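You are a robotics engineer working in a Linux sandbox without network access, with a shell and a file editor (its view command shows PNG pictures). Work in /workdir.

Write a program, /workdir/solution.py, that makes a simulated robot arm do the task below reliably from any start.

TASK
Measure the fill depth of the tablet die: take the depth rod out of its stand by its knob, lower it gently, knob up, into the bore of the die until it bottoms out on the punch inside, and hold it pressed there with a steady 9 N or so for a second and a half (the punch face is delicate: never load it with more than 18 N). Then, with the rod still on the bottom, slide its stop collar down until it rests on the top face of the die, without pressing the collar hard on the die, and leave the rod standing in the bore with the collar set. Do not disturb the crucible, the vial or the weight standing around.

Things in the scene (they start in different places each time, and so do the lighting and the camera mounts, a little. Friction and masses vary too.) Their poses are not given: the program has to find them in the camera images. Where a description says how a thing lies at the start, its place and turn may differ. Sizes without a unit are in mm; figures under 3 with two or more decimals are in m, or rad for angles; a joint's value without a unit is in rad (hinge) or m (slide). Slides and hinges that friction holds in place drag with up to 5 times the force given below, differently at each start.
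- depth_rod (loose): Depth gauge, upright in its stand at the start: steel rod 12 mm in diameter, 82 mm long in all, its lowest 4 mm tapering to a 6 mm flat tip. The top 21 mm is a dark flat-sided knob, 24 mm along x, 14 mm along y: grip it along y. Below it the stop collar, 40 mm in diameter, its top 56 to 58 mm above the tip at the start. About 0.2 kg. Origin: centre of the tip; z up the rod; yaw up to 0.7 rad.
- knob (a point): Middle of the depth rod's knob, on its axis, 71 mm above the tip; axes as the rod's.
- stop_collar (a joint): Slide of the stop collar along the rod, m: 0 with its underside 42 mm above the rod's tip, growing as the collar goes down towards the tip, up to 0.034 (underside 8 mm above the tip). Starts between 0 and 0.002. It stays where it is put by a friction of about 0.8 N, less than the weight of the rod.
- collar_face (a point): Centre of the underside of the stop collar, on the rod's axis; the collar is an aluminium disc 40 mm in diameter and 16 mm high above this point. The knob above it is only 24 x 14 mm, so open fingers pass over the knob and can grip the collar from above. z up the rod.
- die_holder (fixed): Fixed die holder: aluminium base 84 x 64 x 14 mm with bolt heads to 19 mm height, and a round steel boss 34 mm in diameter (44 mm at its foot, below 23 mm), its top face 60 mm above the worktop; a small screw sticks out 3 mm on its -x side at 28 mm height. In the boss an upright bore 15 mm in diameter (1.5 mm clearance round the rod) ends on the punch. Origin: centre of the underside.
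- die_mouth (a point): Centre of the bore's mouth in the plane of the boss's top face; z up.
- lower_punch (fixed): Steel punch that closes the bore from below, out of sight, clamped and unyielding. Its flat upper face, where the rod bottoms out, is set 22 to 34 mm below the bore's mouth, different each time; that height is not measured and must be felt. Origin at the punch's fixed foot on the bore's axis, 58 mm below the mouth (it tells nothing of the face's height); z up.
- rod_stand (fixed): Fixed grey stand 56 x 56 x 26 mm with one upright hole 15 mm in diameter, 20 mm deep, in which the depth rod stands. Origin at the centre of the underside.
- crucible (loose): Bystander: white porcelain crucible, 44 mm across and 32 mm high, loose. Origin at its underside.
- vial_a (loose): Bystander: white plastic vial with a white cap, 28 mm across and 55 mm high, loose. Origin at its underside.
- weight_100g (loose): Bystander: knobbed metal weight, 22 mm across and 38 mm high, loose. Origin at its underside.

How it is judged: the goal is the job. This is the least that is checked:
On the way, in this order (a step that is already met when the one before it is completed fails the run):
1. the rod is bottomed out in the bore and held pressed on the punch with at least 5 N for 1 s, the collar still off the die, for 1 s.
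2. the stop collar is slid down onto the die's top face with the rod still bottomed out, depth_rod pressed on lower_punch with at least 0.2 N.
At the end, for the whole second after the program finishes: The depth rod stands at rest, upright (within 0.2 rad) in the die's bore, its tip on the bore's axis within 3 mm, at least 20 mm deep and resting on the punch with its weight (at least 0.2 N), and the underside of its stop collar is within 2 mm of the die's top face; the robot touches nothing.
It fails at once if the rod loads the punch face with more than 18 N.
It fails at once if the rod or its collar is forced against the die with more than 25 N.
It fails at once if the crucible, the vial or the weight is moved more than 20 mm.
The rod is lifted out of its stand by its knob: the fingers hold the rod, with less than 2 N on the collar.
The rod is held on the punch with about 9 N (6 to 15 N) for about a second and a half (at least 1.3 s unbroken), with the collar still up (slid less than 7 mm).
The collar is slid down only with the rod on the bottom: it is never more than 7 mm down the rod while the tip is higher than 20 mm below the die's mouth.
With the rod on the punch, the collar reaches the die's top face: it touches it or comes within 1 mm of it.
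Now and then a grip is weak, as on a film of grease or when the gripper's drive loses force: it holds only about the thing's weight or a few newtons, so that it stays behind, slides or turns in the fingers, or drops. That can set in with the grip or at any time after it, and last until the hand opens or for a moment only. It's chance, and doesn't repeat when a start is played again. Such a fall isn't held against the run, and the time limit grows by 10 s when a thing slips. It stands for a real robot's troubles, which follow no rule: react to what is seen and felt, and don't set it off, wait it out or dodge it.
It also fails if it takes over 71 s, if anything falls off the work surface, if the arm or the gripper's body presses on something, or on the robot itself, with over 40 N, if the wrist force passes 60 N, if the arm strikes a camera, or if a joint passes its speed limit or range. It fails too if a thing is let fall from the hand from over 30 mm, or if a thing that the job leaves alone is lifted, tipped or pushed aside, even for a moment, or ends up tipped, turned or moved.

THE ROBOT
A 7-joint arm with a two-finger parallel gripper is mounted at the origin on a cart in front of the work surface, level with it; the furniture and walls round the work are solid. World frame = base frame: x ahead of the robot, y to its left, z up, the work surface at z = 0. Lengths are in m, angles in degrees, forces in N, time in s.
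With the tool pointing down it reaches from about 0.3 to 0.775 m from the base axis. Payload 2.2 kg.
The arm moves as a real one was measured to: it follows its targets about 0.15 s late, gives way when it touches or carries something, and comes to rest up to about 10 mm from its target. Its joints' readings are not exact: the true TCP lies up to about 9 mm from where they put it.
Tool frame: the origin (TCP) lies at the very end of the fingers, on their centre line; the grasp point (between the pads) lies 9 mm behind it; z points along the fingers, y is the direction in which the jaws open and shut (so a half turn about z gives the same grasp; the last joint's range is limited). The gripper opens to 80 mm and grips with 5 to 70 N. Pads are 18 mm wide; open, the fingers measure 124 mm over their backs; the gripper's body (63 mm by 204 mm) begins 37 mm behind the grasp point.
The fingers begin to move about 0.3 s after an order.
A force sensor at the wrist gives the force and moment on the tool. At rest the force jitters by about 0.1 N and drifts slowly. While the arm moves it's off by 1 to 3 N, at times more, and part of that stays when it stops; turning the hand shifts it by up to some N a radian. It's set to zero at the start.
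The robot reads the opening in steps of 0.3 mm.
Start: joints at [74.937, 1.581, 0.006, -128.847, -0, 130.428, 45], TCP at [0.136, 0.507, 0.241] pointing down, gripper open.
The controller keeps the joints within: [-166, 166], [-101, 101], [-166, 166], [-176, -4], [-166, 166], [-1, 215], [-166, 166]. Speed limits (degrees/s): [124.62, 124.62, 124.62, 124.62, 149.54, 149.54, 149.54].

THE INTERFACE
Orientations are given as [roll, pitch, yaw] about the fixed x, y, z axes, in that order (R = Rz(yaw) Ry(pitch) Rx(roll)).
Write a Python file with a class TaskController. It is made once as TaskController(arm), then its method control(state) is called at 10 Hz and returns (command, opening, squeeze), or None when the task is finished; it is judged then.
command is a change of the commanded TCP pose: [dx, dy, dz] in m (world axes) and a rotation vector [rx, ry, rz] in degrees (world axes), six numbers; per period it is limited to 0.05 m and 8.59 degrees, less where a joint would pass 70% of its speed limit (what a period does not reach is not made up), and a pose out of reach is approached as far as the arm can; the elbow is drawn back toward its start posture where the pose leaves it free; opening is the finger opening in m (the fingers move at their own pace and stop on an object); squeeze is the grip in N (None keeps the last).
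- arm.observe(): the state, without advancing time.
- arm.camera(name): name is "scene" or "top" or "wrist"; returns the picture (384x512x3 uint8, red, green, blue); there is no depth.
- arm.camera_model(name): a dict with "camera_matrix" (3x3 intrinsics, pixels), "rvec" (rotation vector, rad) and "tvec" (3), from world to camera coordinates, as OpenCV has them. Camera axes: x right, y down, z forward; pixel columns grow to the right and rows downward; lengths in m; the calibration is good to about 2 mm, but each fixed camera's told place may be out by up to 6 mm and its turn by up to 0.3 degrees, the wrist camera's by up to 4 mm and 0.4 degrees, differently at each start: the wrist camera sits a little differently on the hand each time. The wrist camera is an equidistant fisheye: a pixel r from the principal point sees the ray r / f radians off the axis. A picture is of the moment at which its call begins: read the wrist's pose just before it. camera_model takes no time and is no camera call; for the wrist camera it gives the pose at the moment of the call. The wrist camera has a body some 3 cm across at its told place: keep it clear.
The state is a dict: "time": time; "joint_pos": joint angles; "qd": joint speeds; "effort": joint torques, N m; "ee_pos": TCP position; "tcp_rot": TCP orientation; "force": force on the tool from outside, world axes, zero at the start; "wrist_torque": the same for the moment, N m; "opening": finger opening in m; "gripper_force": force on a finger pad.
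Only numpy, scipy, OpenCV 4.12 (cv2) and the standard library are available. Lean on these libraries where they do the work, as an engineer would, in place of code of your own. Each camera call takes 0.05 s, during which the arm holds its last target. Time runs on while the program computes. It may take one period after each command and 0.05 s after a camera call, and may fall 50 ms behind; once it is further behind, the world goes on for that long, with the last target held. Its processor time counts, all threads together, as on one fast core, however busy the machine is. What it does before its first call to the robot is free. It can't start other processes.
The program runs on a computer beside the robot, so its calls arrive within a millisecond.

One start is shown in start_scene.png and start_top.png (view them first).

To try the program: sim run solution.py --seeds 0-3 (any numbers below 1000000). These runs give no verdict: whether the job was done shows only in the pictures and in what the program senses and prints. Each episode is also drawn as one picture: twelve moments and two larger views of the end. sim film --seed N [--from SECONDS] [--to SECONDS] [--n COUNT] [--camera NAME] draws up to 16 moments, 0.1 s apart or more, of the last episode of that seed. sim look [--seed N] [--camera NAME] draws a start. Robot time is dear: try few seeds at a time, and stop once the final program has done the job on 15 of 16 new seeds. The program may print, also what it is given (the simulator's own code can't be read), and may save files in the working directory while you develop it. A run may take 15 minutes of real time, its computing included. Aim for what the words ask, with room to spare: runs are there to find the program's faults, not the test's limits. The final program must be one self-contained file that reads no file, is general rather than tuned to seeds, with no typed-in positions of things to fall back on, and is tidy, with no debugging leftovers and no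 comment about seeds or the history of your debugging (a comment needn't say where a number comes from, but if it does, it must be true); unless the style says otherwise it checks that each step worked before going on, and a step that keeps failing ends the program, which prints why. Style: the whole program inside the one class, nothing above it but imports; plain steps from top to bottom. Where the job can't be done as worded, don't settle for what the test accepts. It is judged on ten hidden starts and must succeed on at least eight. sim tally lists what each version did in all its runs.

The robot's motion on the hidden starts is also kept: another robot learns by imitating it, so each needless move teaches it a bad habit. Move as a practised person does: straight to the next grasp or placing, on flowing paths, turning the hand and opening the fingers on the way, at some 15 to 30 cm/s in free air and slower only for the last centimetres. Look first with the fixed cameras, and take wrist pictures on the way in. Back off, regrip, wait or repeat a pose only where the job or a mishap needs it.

View /workdir/start_scene.png

View /workdir/start_top.png

```bash
cd /workdir; ls -la; sim --help; sim run --help; sim look --help; sim film --help; python3 -c "import cv2,scipy,numpy;print(cv2.__version__,scipy.__version__,numpy.__version__)"; nproc
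```

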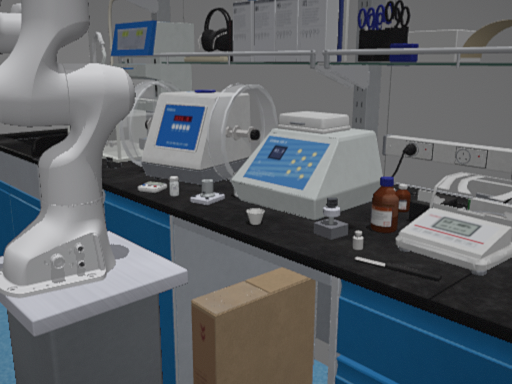

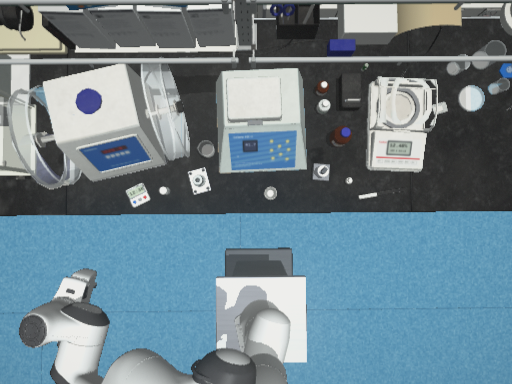

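```text
total 532
drwxr-xr-x  3 agent agent   4096 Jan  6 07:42 .
drwxr-xr-x 23 root  root    4096 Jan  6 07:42 ..
drwxr-xr-x  2 agent agent   4096 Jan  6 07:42 pics
-rw-r--r--  1 agent agent 259946 Jan  1  1970 start_scene.png
-rw-r--r--  1 agent agent 268097 Jan  1  1970 start_top.png
usage: sim [-h] {run,look,film,tally} ...

positional arguments:
  {run,look,film,tally}

options:
  -h, --help            show this help message and exit
usage: sim run [-h] [--seeds SEEDS] [--film] program

positional arguments:
  program

options:
  -h, --help     show this help message and exit
  --seeds SEEDS
  --film
usage: sim look [-h] [--seed SEED] [--camera CAMERA]

options:
  -h, --help       show this help message and exit
  --seed SEED
  --camera CAMERA
usage: sim film [-h] [--seed SEED] [--from START] [--to STOP] [--n N]
                [--camera CAMERA]

options:
  -h, --help       show this help message and exit
  --seed SEED
  --from START
  --to STOP
  --n N
  --camera CAMERA
4.12.0 1.16.1 2.3.5
4
```

```bash
cd /workdir; mkdir -p d; cat > grab.py <<'E'
import numpy as np, cv2, pickle, time, os
class TaskController:
    def __init__(s, arm): s.arm=arm
    def control(s, st):
        print(st)
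        o={}
        for n in ("scene","top","wrist"):
            o[n]=(s.arm.camera(n), s.arm.camera_model(n)); print(n,o[n][1])
        o['st']=st
        k=len([f for f in os.listdir('d') if f.startswith('g')])
        pickle.dump(o,open(f'd/g{k}_{os.getpid()}.pkl','wb'))
        return None
E
sim run grab.py --seeds 0-0; ls d pics; sim look --seed 1 --camera top; sim look --seed 1 --camera wrist; sim tally
```

```text
seed 0: ran (1.45 s)
  peaks (forces smoothed over 0.04 s; joint_speed as a share of its limit): {'wrist_N': 0.03, 'joint_speed': 0.0}
  printed:
    {'time': 0.0, 'joint_pos': array([ 7.49367586e+01,  1.56460252e+00,  6.47858318e-03, -1.28941748e+02,
            8.46689166e-06,  1.30412736e+02,  4.50008280e+01]), 'qd': array([-0.22091099, -0.10902876, -0.18418953, -0.02433375,  0.0871468 ,
            0.32585482,  0.03994082]), 'effort': array([ -0.05326224, -29.37636046,   0.05040839,  21.20039381,
             0.46872961,   2.38103796,   0.06323926]), 'ee_pos': array([0.13619858, 0.50629424, 0.24059325]), 'tcp_rot': array([-1.79999818e+02,  9.36148154e-02,  7.49423353e+01]), 'force': array([0., 0., 0.]), 'wrist_torque': array([-0.0031815 , -0.00205791, -0.00478549]), 'gripper_force': 0.0, 'opening': 0.080598}
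    scene {'camera_matrix': array([[511.83758038,   0.        , 249.34331037],
           [  0.        , 511.83758038, 189.0204476 ],
           [  0.        ,   0.        ,   1.        ]]), 'rvec': array([ 1.70352389, -0.7093622 ,  0.51068097]), 'tvec': array([-0.33410375,  0.15769442,  1.02505892])}
    top {'camera_matrix': array([[392.26152749,   0.        , 256.38935134],
           [  0.        , 392.26152749, 189.83834443],
           [  0.        ,   0.        ,   1.        ]]), 'rvec': array([ 2.19818553, -2.19219509,  0.05978139]), 'tvec': array([0.01890395, 0.48168602, 1.36444471])}
    wrist {'camera_matrix': array([[297.31863964,   0.        , 254.91050807],
           [  0.        , 297.31863964, 190.04515035],
           [  0.        ,   0.        ,   1.        ]]), 'rvec': array([-2.75974177,  0.36437394,  0.06633299]), 'tvec': array([-0.01190749,  0.44371507,  0.52292327])}
1 run
d:
g0_867.pkl

pics:
picture: /workdir/pics/look_1.png
picture: /workdir/pics/look_2.png
version 1, grab.py: 1 runs, on seeds 0; peak wrist force 0 N, highest fall 0 mm, largest shift of a thing to be left alone 0 mm
The program as it stands hasn't run.
```

View /workdir/pics/look_1.png

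View /workdir/pics/look_2.png

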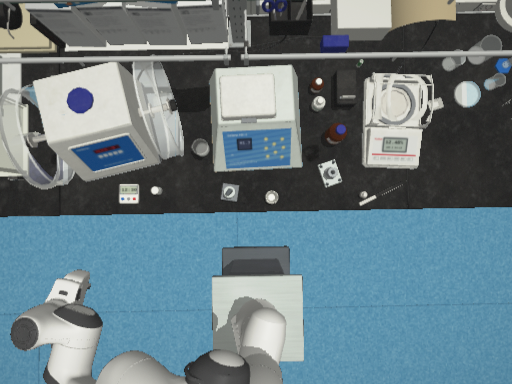

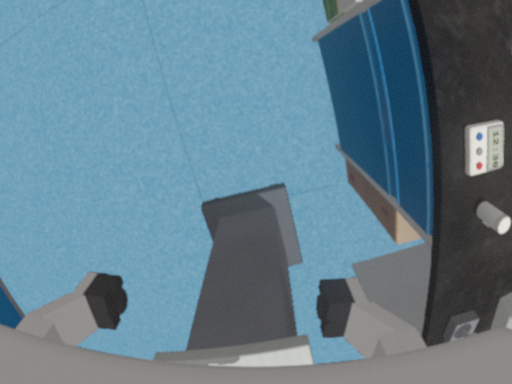

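```bash
cd /workdir; sed -i 's/print(st)/pass/; s/; print(n,o\[n\]\[1\])//' grab.py; for s in 1 2 3 4 5 6 7 8 9 10 11; do sim run grab.py --seeds $s-$s >/dev/null; mv d/g1_*.pkl d/s$s.pkl 2>/dev/null || ls d; done; mv d/g0* d/s0.pkl; ls d
cat > v.py <<'E'
import pickle,numpy as np,cv2
from scipy.spatial.transform import Rotation as Ro
np.set_printoptions(precision=4,suppress=True)
rows=[];rows2=[]
for i in range(12):
    o=pickle.load(open(f'd/s{i}.pkl','rb'))
    out=[]
    for n in ('scene','top','wrist'):
        m=o[n][1];R=cv2.Rodrigues(m['rvec'])[0];c=-R.T@m['tvec']
        if n=='wrist':
            Rt=Ro.from_euler('xyz',o['st']['tcp_rot'],degrees=True).as_matrix()
            out+= [Rt.T@(c-o['st']['ee_pos']), Rt.T@R[2],Rt.T@R[0],m['camera_matrix'][0,0]]
        else: out+=[c]
    print(i,*out)
    rows.append(cv2.resize(o['top'][0][120:230,90:430],None,fx=2.8,fy=2.8,interpolation=cv2.INTER_CUBIC))
    rows2.append(cv2.resize(o['scene'][0][150:290,110:450],None,fx=2.8,fy=2.8,interpolation=cv2.INTER_CUBIC))
for r,n in((rows,'t'),(rows2,'s')):
    cv2.imwrite(f'pics/{n}.png',np.vstack([np.hstack(r[i:i+2]) for i in range(0,12,2)])[...,::-1])
E
python3 v.py
```

```text
s0.pkl
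s1.pkl
s10.pkl
s11.pkl
s2.pkl
s3.pkl
s4.pkl
s5.pkl
s6.pkl
s7.pkl
s8.pkl
s9.pkl
0 [-0.4119 -0.9301  0.3905] [0.4086 0.022  1.388 ] [ 0.0751  0.0118 -0.0925] [-0.351   0.0001  0.9364] [ 0.0003  1.     -0.    ] 297.3186396354542
1 [-0.3957 -0.9117  0.3932] [0.4084 0.0113 1.3836] [ 0.0751  0.0118 -0.0925] [-0.351   0.0001  0.9364] [ 0.0003  1.     -0.    ] 297.3186396354542
2 [-0.4166 -0.9304  0.3991] [0.3946 0.0038 1.4124] [ 0.0751  0.0118 -0.0925] [-0.351   0.0001  0.9364] [ 0.0002  1.     -0.    ] 297.3186396354542
3 [-0.407  -0.9187  0.4033] [0.4099 0.0034 1.4073] [ 0.0751  0.0118 -0.0925] [-0.351   0.0001  0.9364] [ 0.0003  1.     -0.    ] 297.3186396354542
4 [-0.4005 -0.9079  0.4148] [0.4105 0.0095 1.3802] [ 0.0751  0.0118 -0.0925] [-0.351   0.0001  0.9364] [ 0.0002  1.     -0.    ] 297.3186396354542
5 [-0.405  -0.9024  0.3918] [0.385  0.0097 1.4102] [ 0.0751  0.0118 -0.0925] [-0.351   0.0001  0.9364] [ 0.0002  1.     -0.    ] 297.3186396354542
6 [-0.3942 -0.9022  0.4158] [ 0.3927 -0.009   1.4111] [ 0.0751  0.0117 -0.0925] [-0.351   0.0001  0.9364] [ 0.0003  1.     -0.    ] 297.3186396354542
7 [-0.4258 -0.9234  0.3874] [0.4097 0.0203 1.3803] [ 0.0751  0.0117 -0.0925] [-0.351   0.0001  0.9364] [ 0.0003  1.     -0.    ] 297.3186396354542
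8 [-0.4268 -0.9106  0.4106] [0.3838 0.0162 1.402 ] [ 0.0751  0.0118 -0.0925] [-0.351   0.0001  0.9364] [ 0.0003  1.     -0.    ] 297.3186396354542
9 [-0.4154 -0.8979  0.3911] [0.3826 0.0049 1.4074] [ 0.0751  0.0118 -0.0925] [-0.351   0.0001  0.9364] [ 0.0002  1.     -0.    ] 297.3186396354542
10 [-0.4251 -0.909   0.3894] [0.3976 0.006  1.4139] [ 0.0751  0.0118 -0.0925] [-0.351   0.0001  0.9364] [ 0.0002  1.     -0.    ] 297.3186396354542
11 [-0.4246 -0.9064  0.4114] [0.3859 0.0082 1.3815] [ 0.0751  0.0118 -0.0925] [-0.351   0.0001  0.9364] [ 0.0003  1.     -0.    ] 297.3186396354542
```

View /workdir/pics/t.png

View /workdir/pics/s.png

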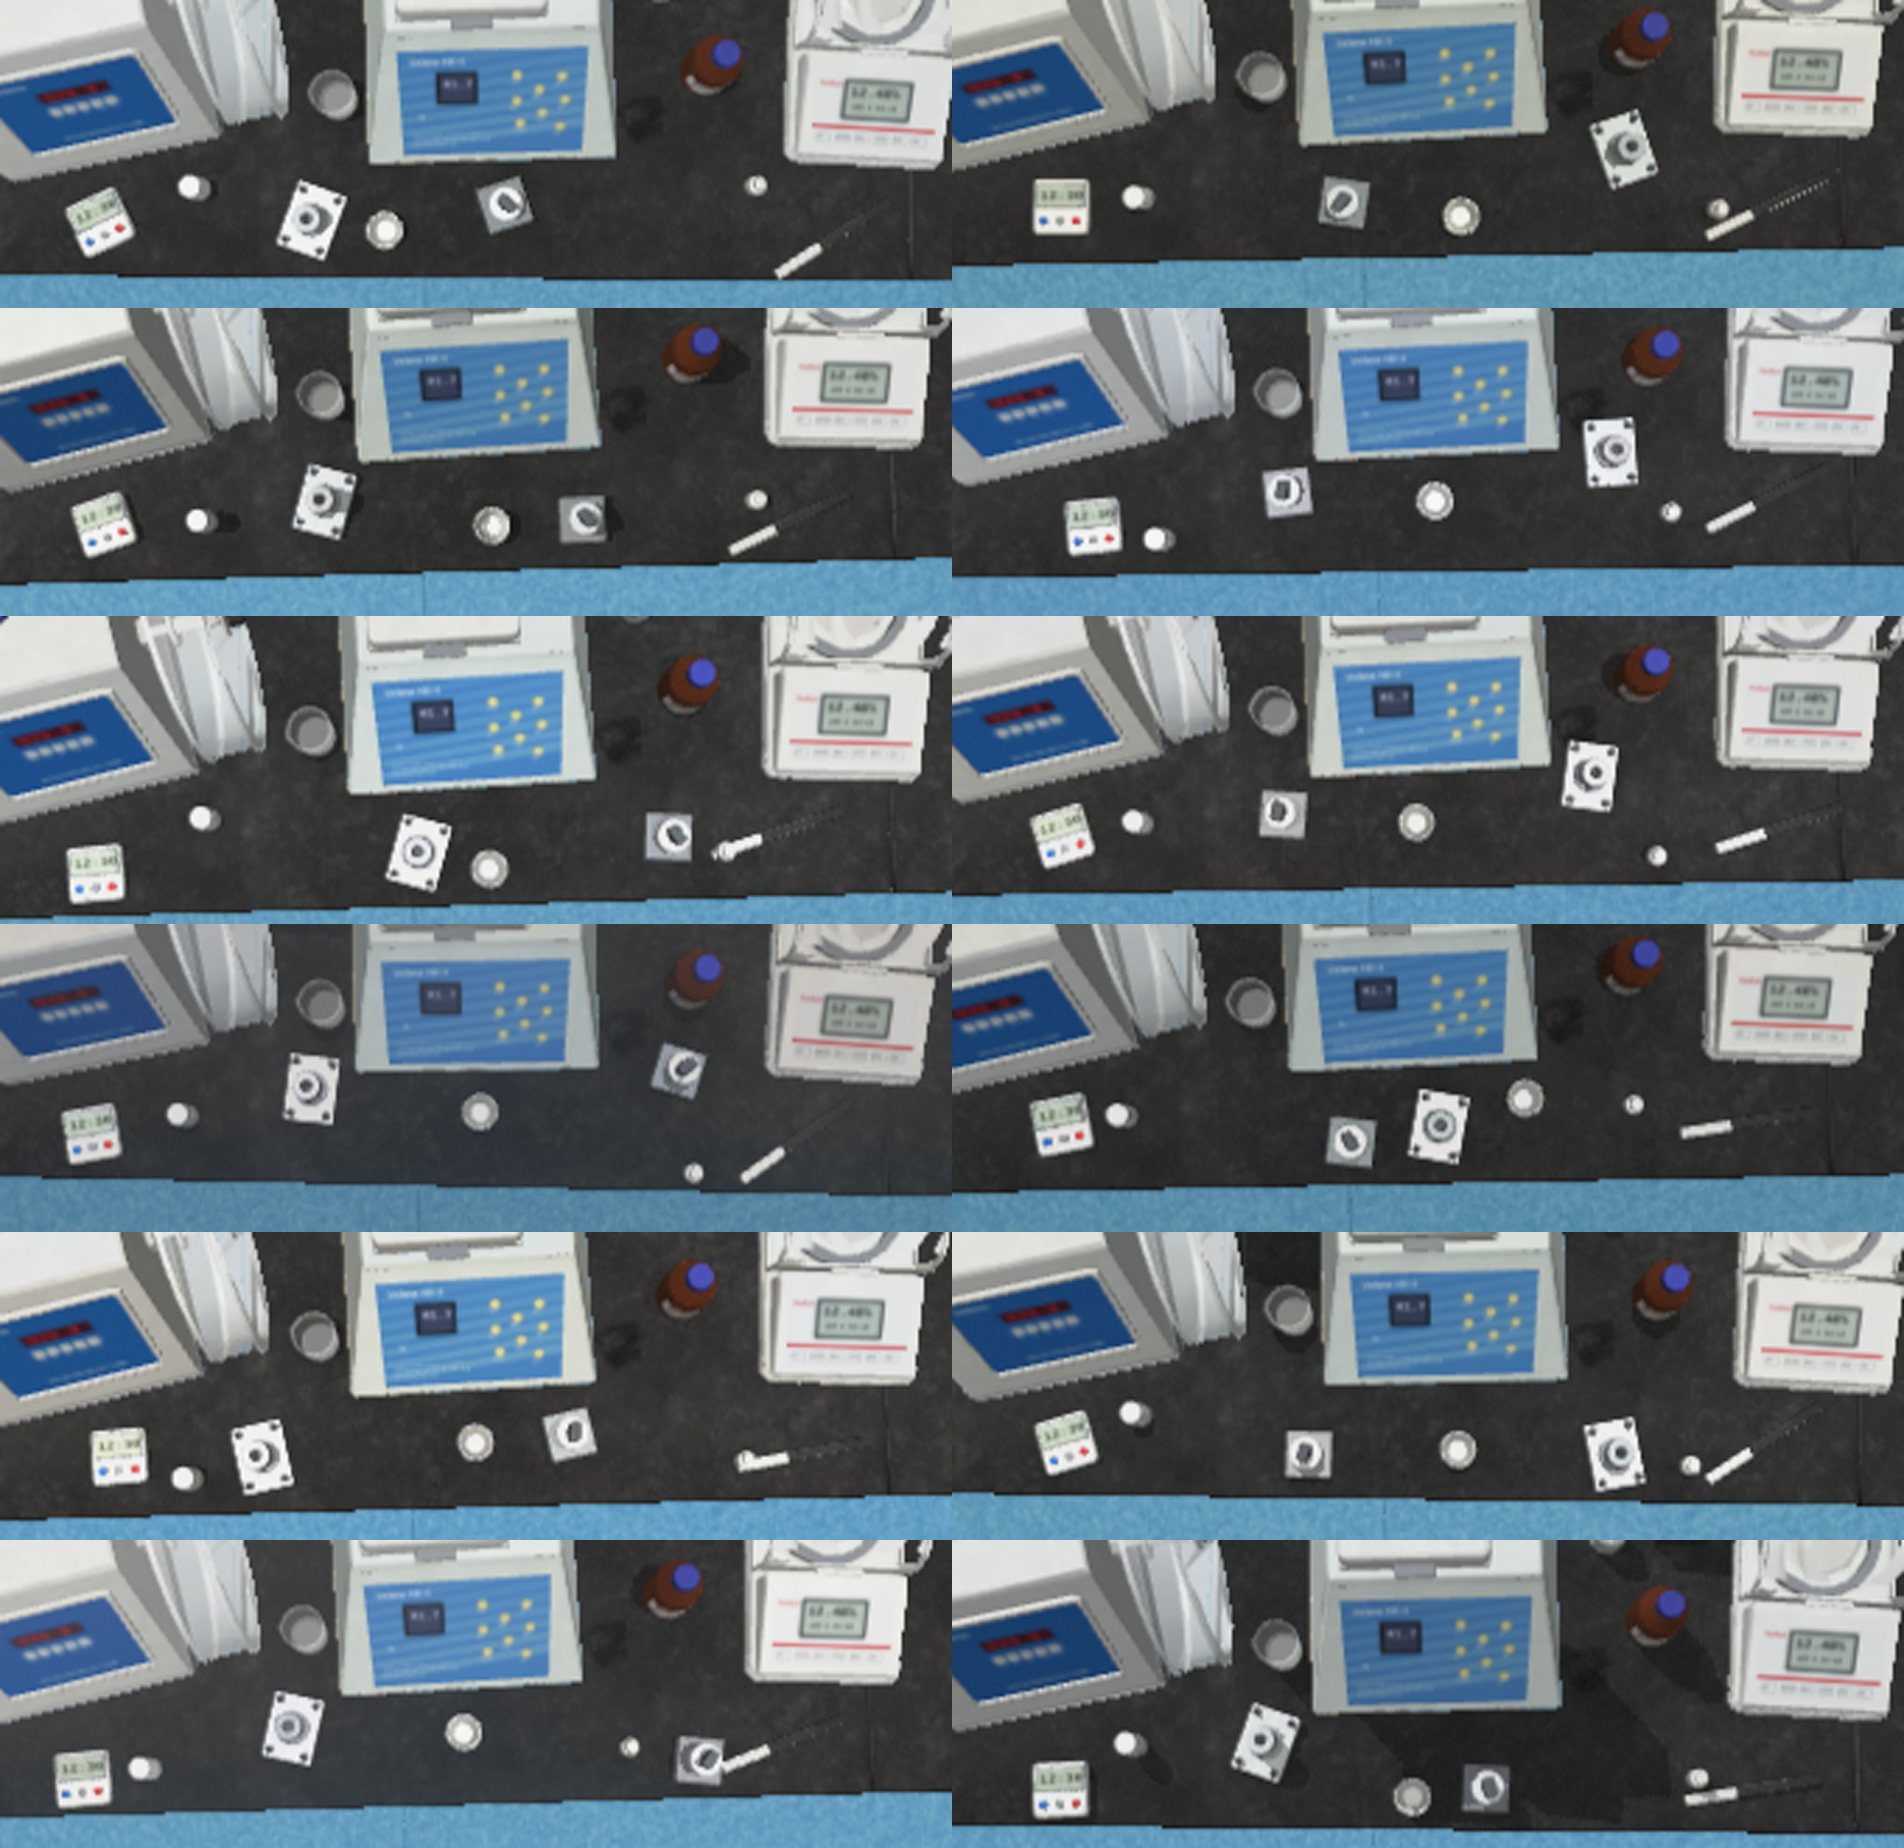

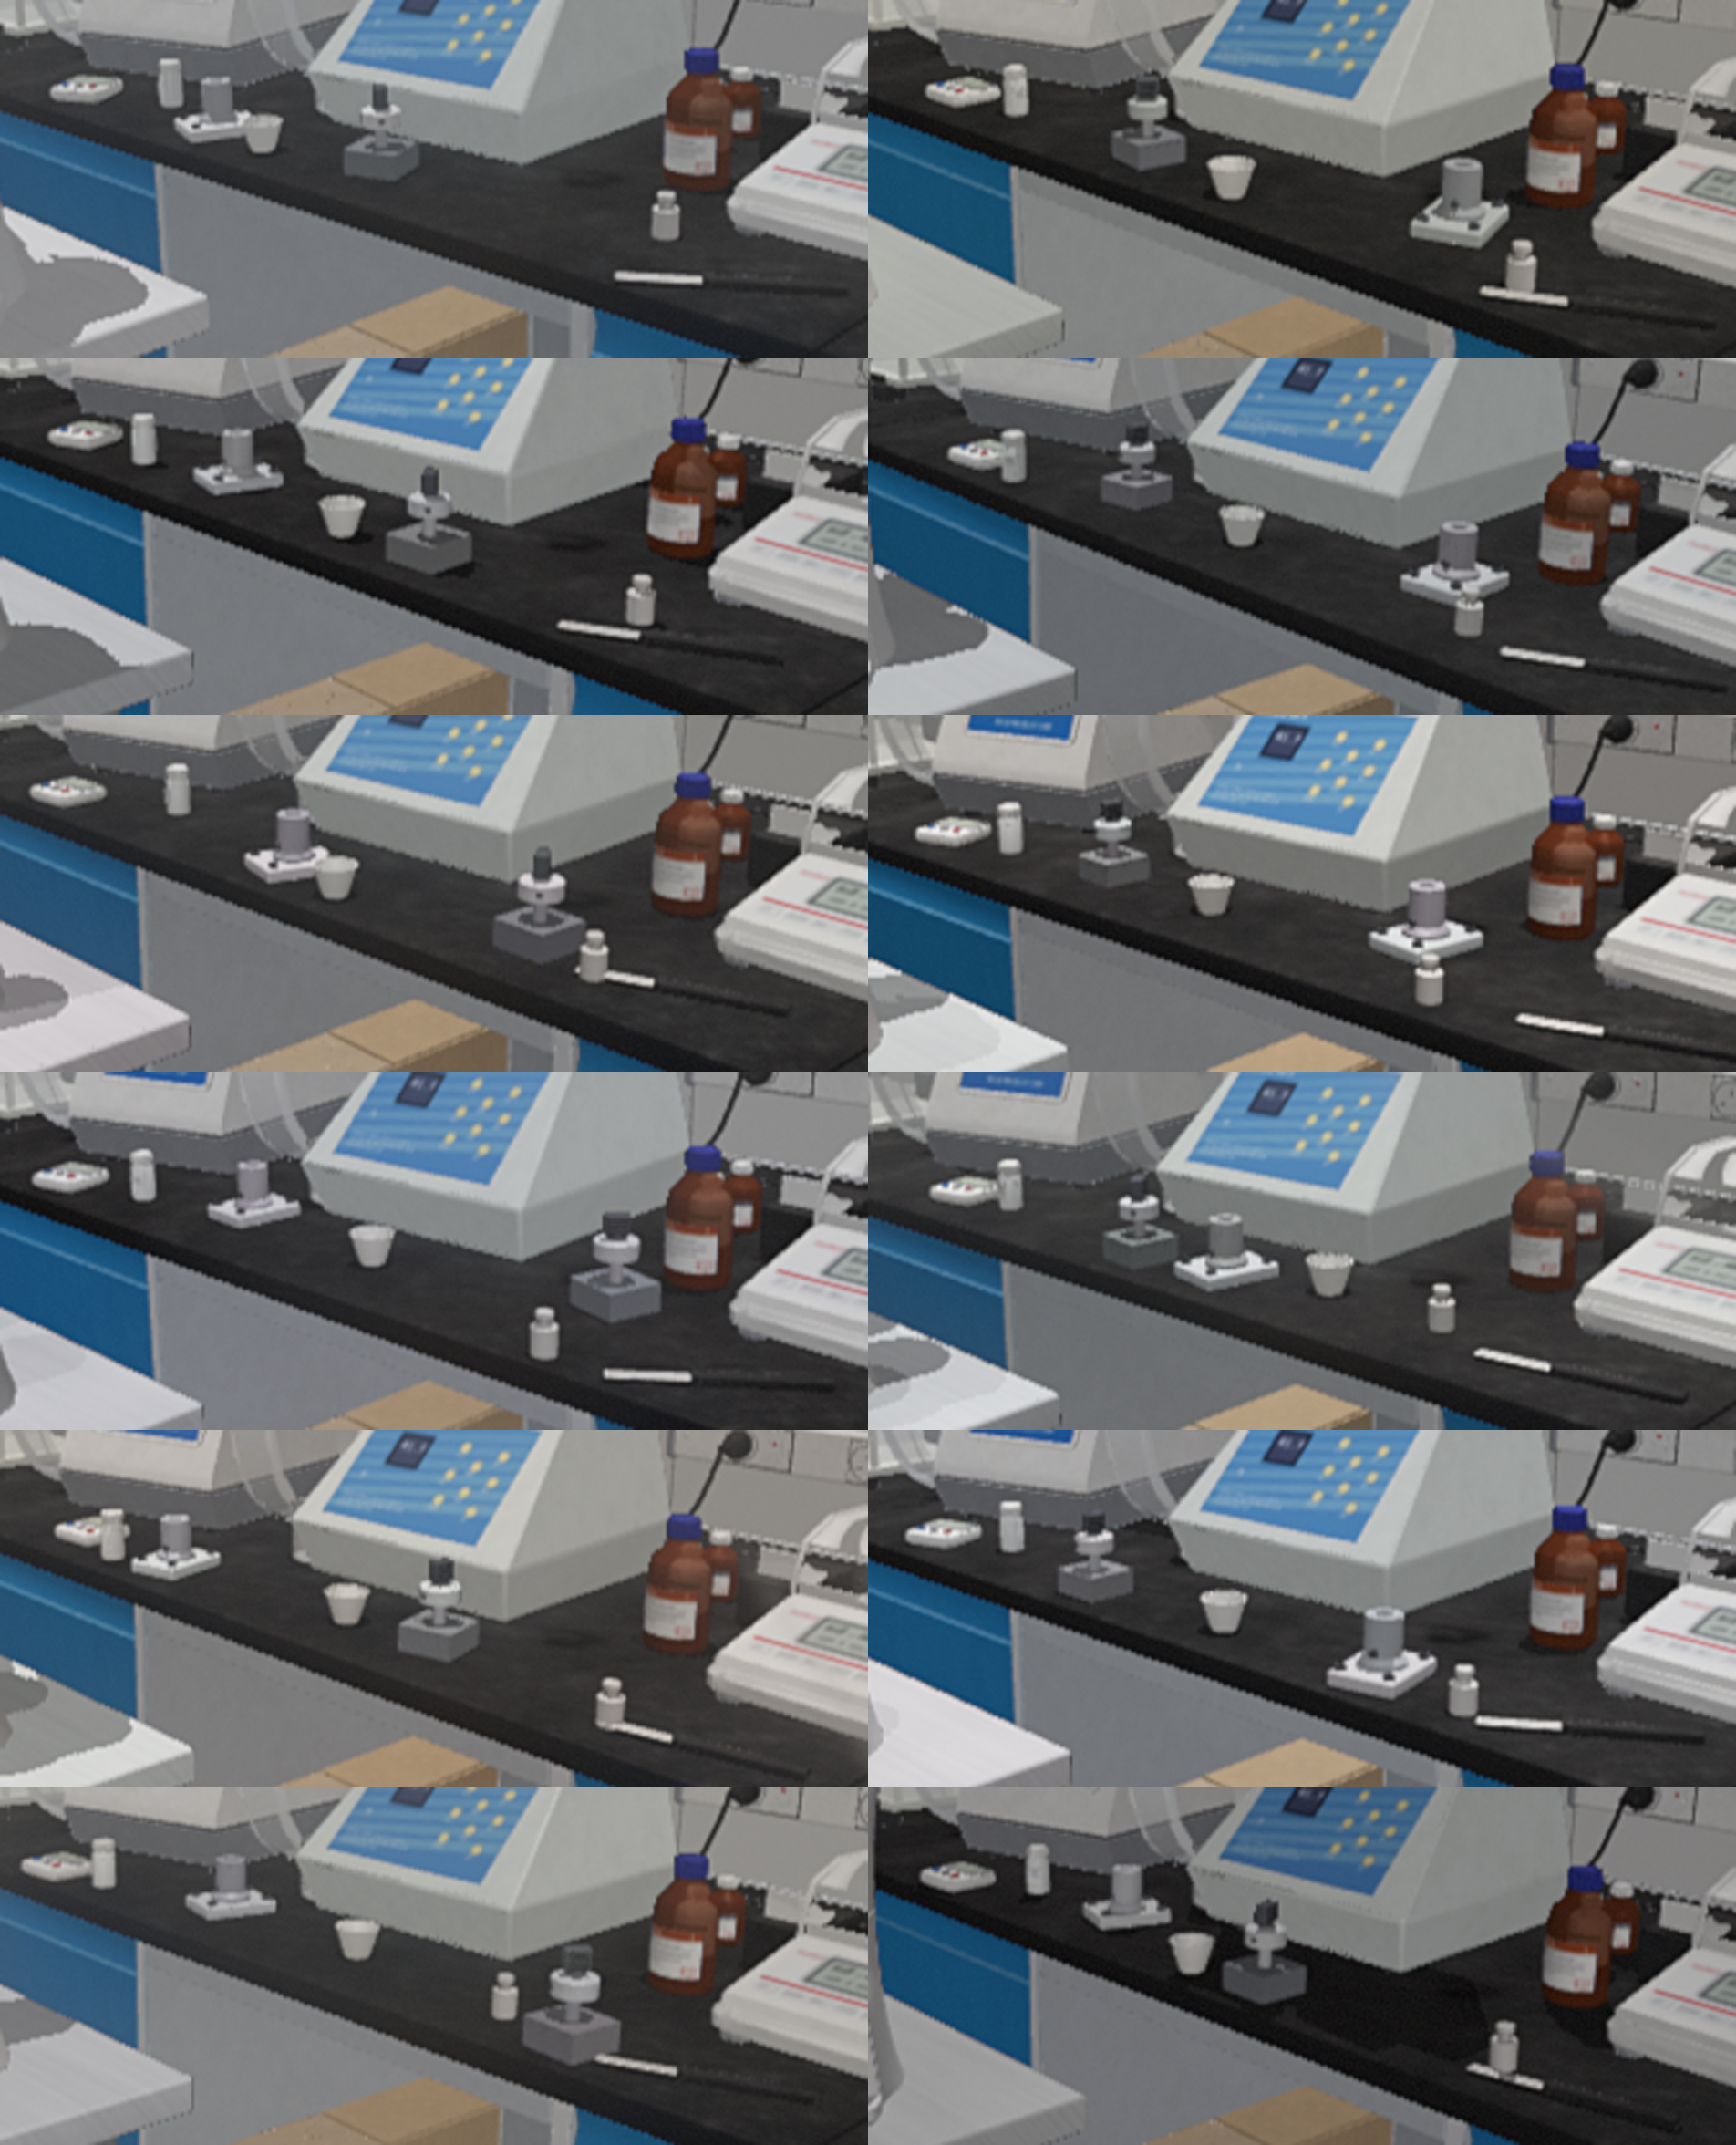

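```bash
cd /workdir; cat > v2.py <<'E'
import pickle,numpy as np,cv2
o=pickle.load(open('d/s1.pkl','rb'))
cv2.imwrite('pics/a.png',np.vstack([cv2.resize(o['top'][0][30:230,40:440],None,fx=4,fy=4,interpolation=cv2.INTER_CUBIC),cv2.resize(o['scene'][0][70:290,100:500],None,fx=4,fy=4,interpolation=cv2.INTER_CUBIC)])[...,::-1])
E
python3 v2.py
```

View /workdir/pics/a.png

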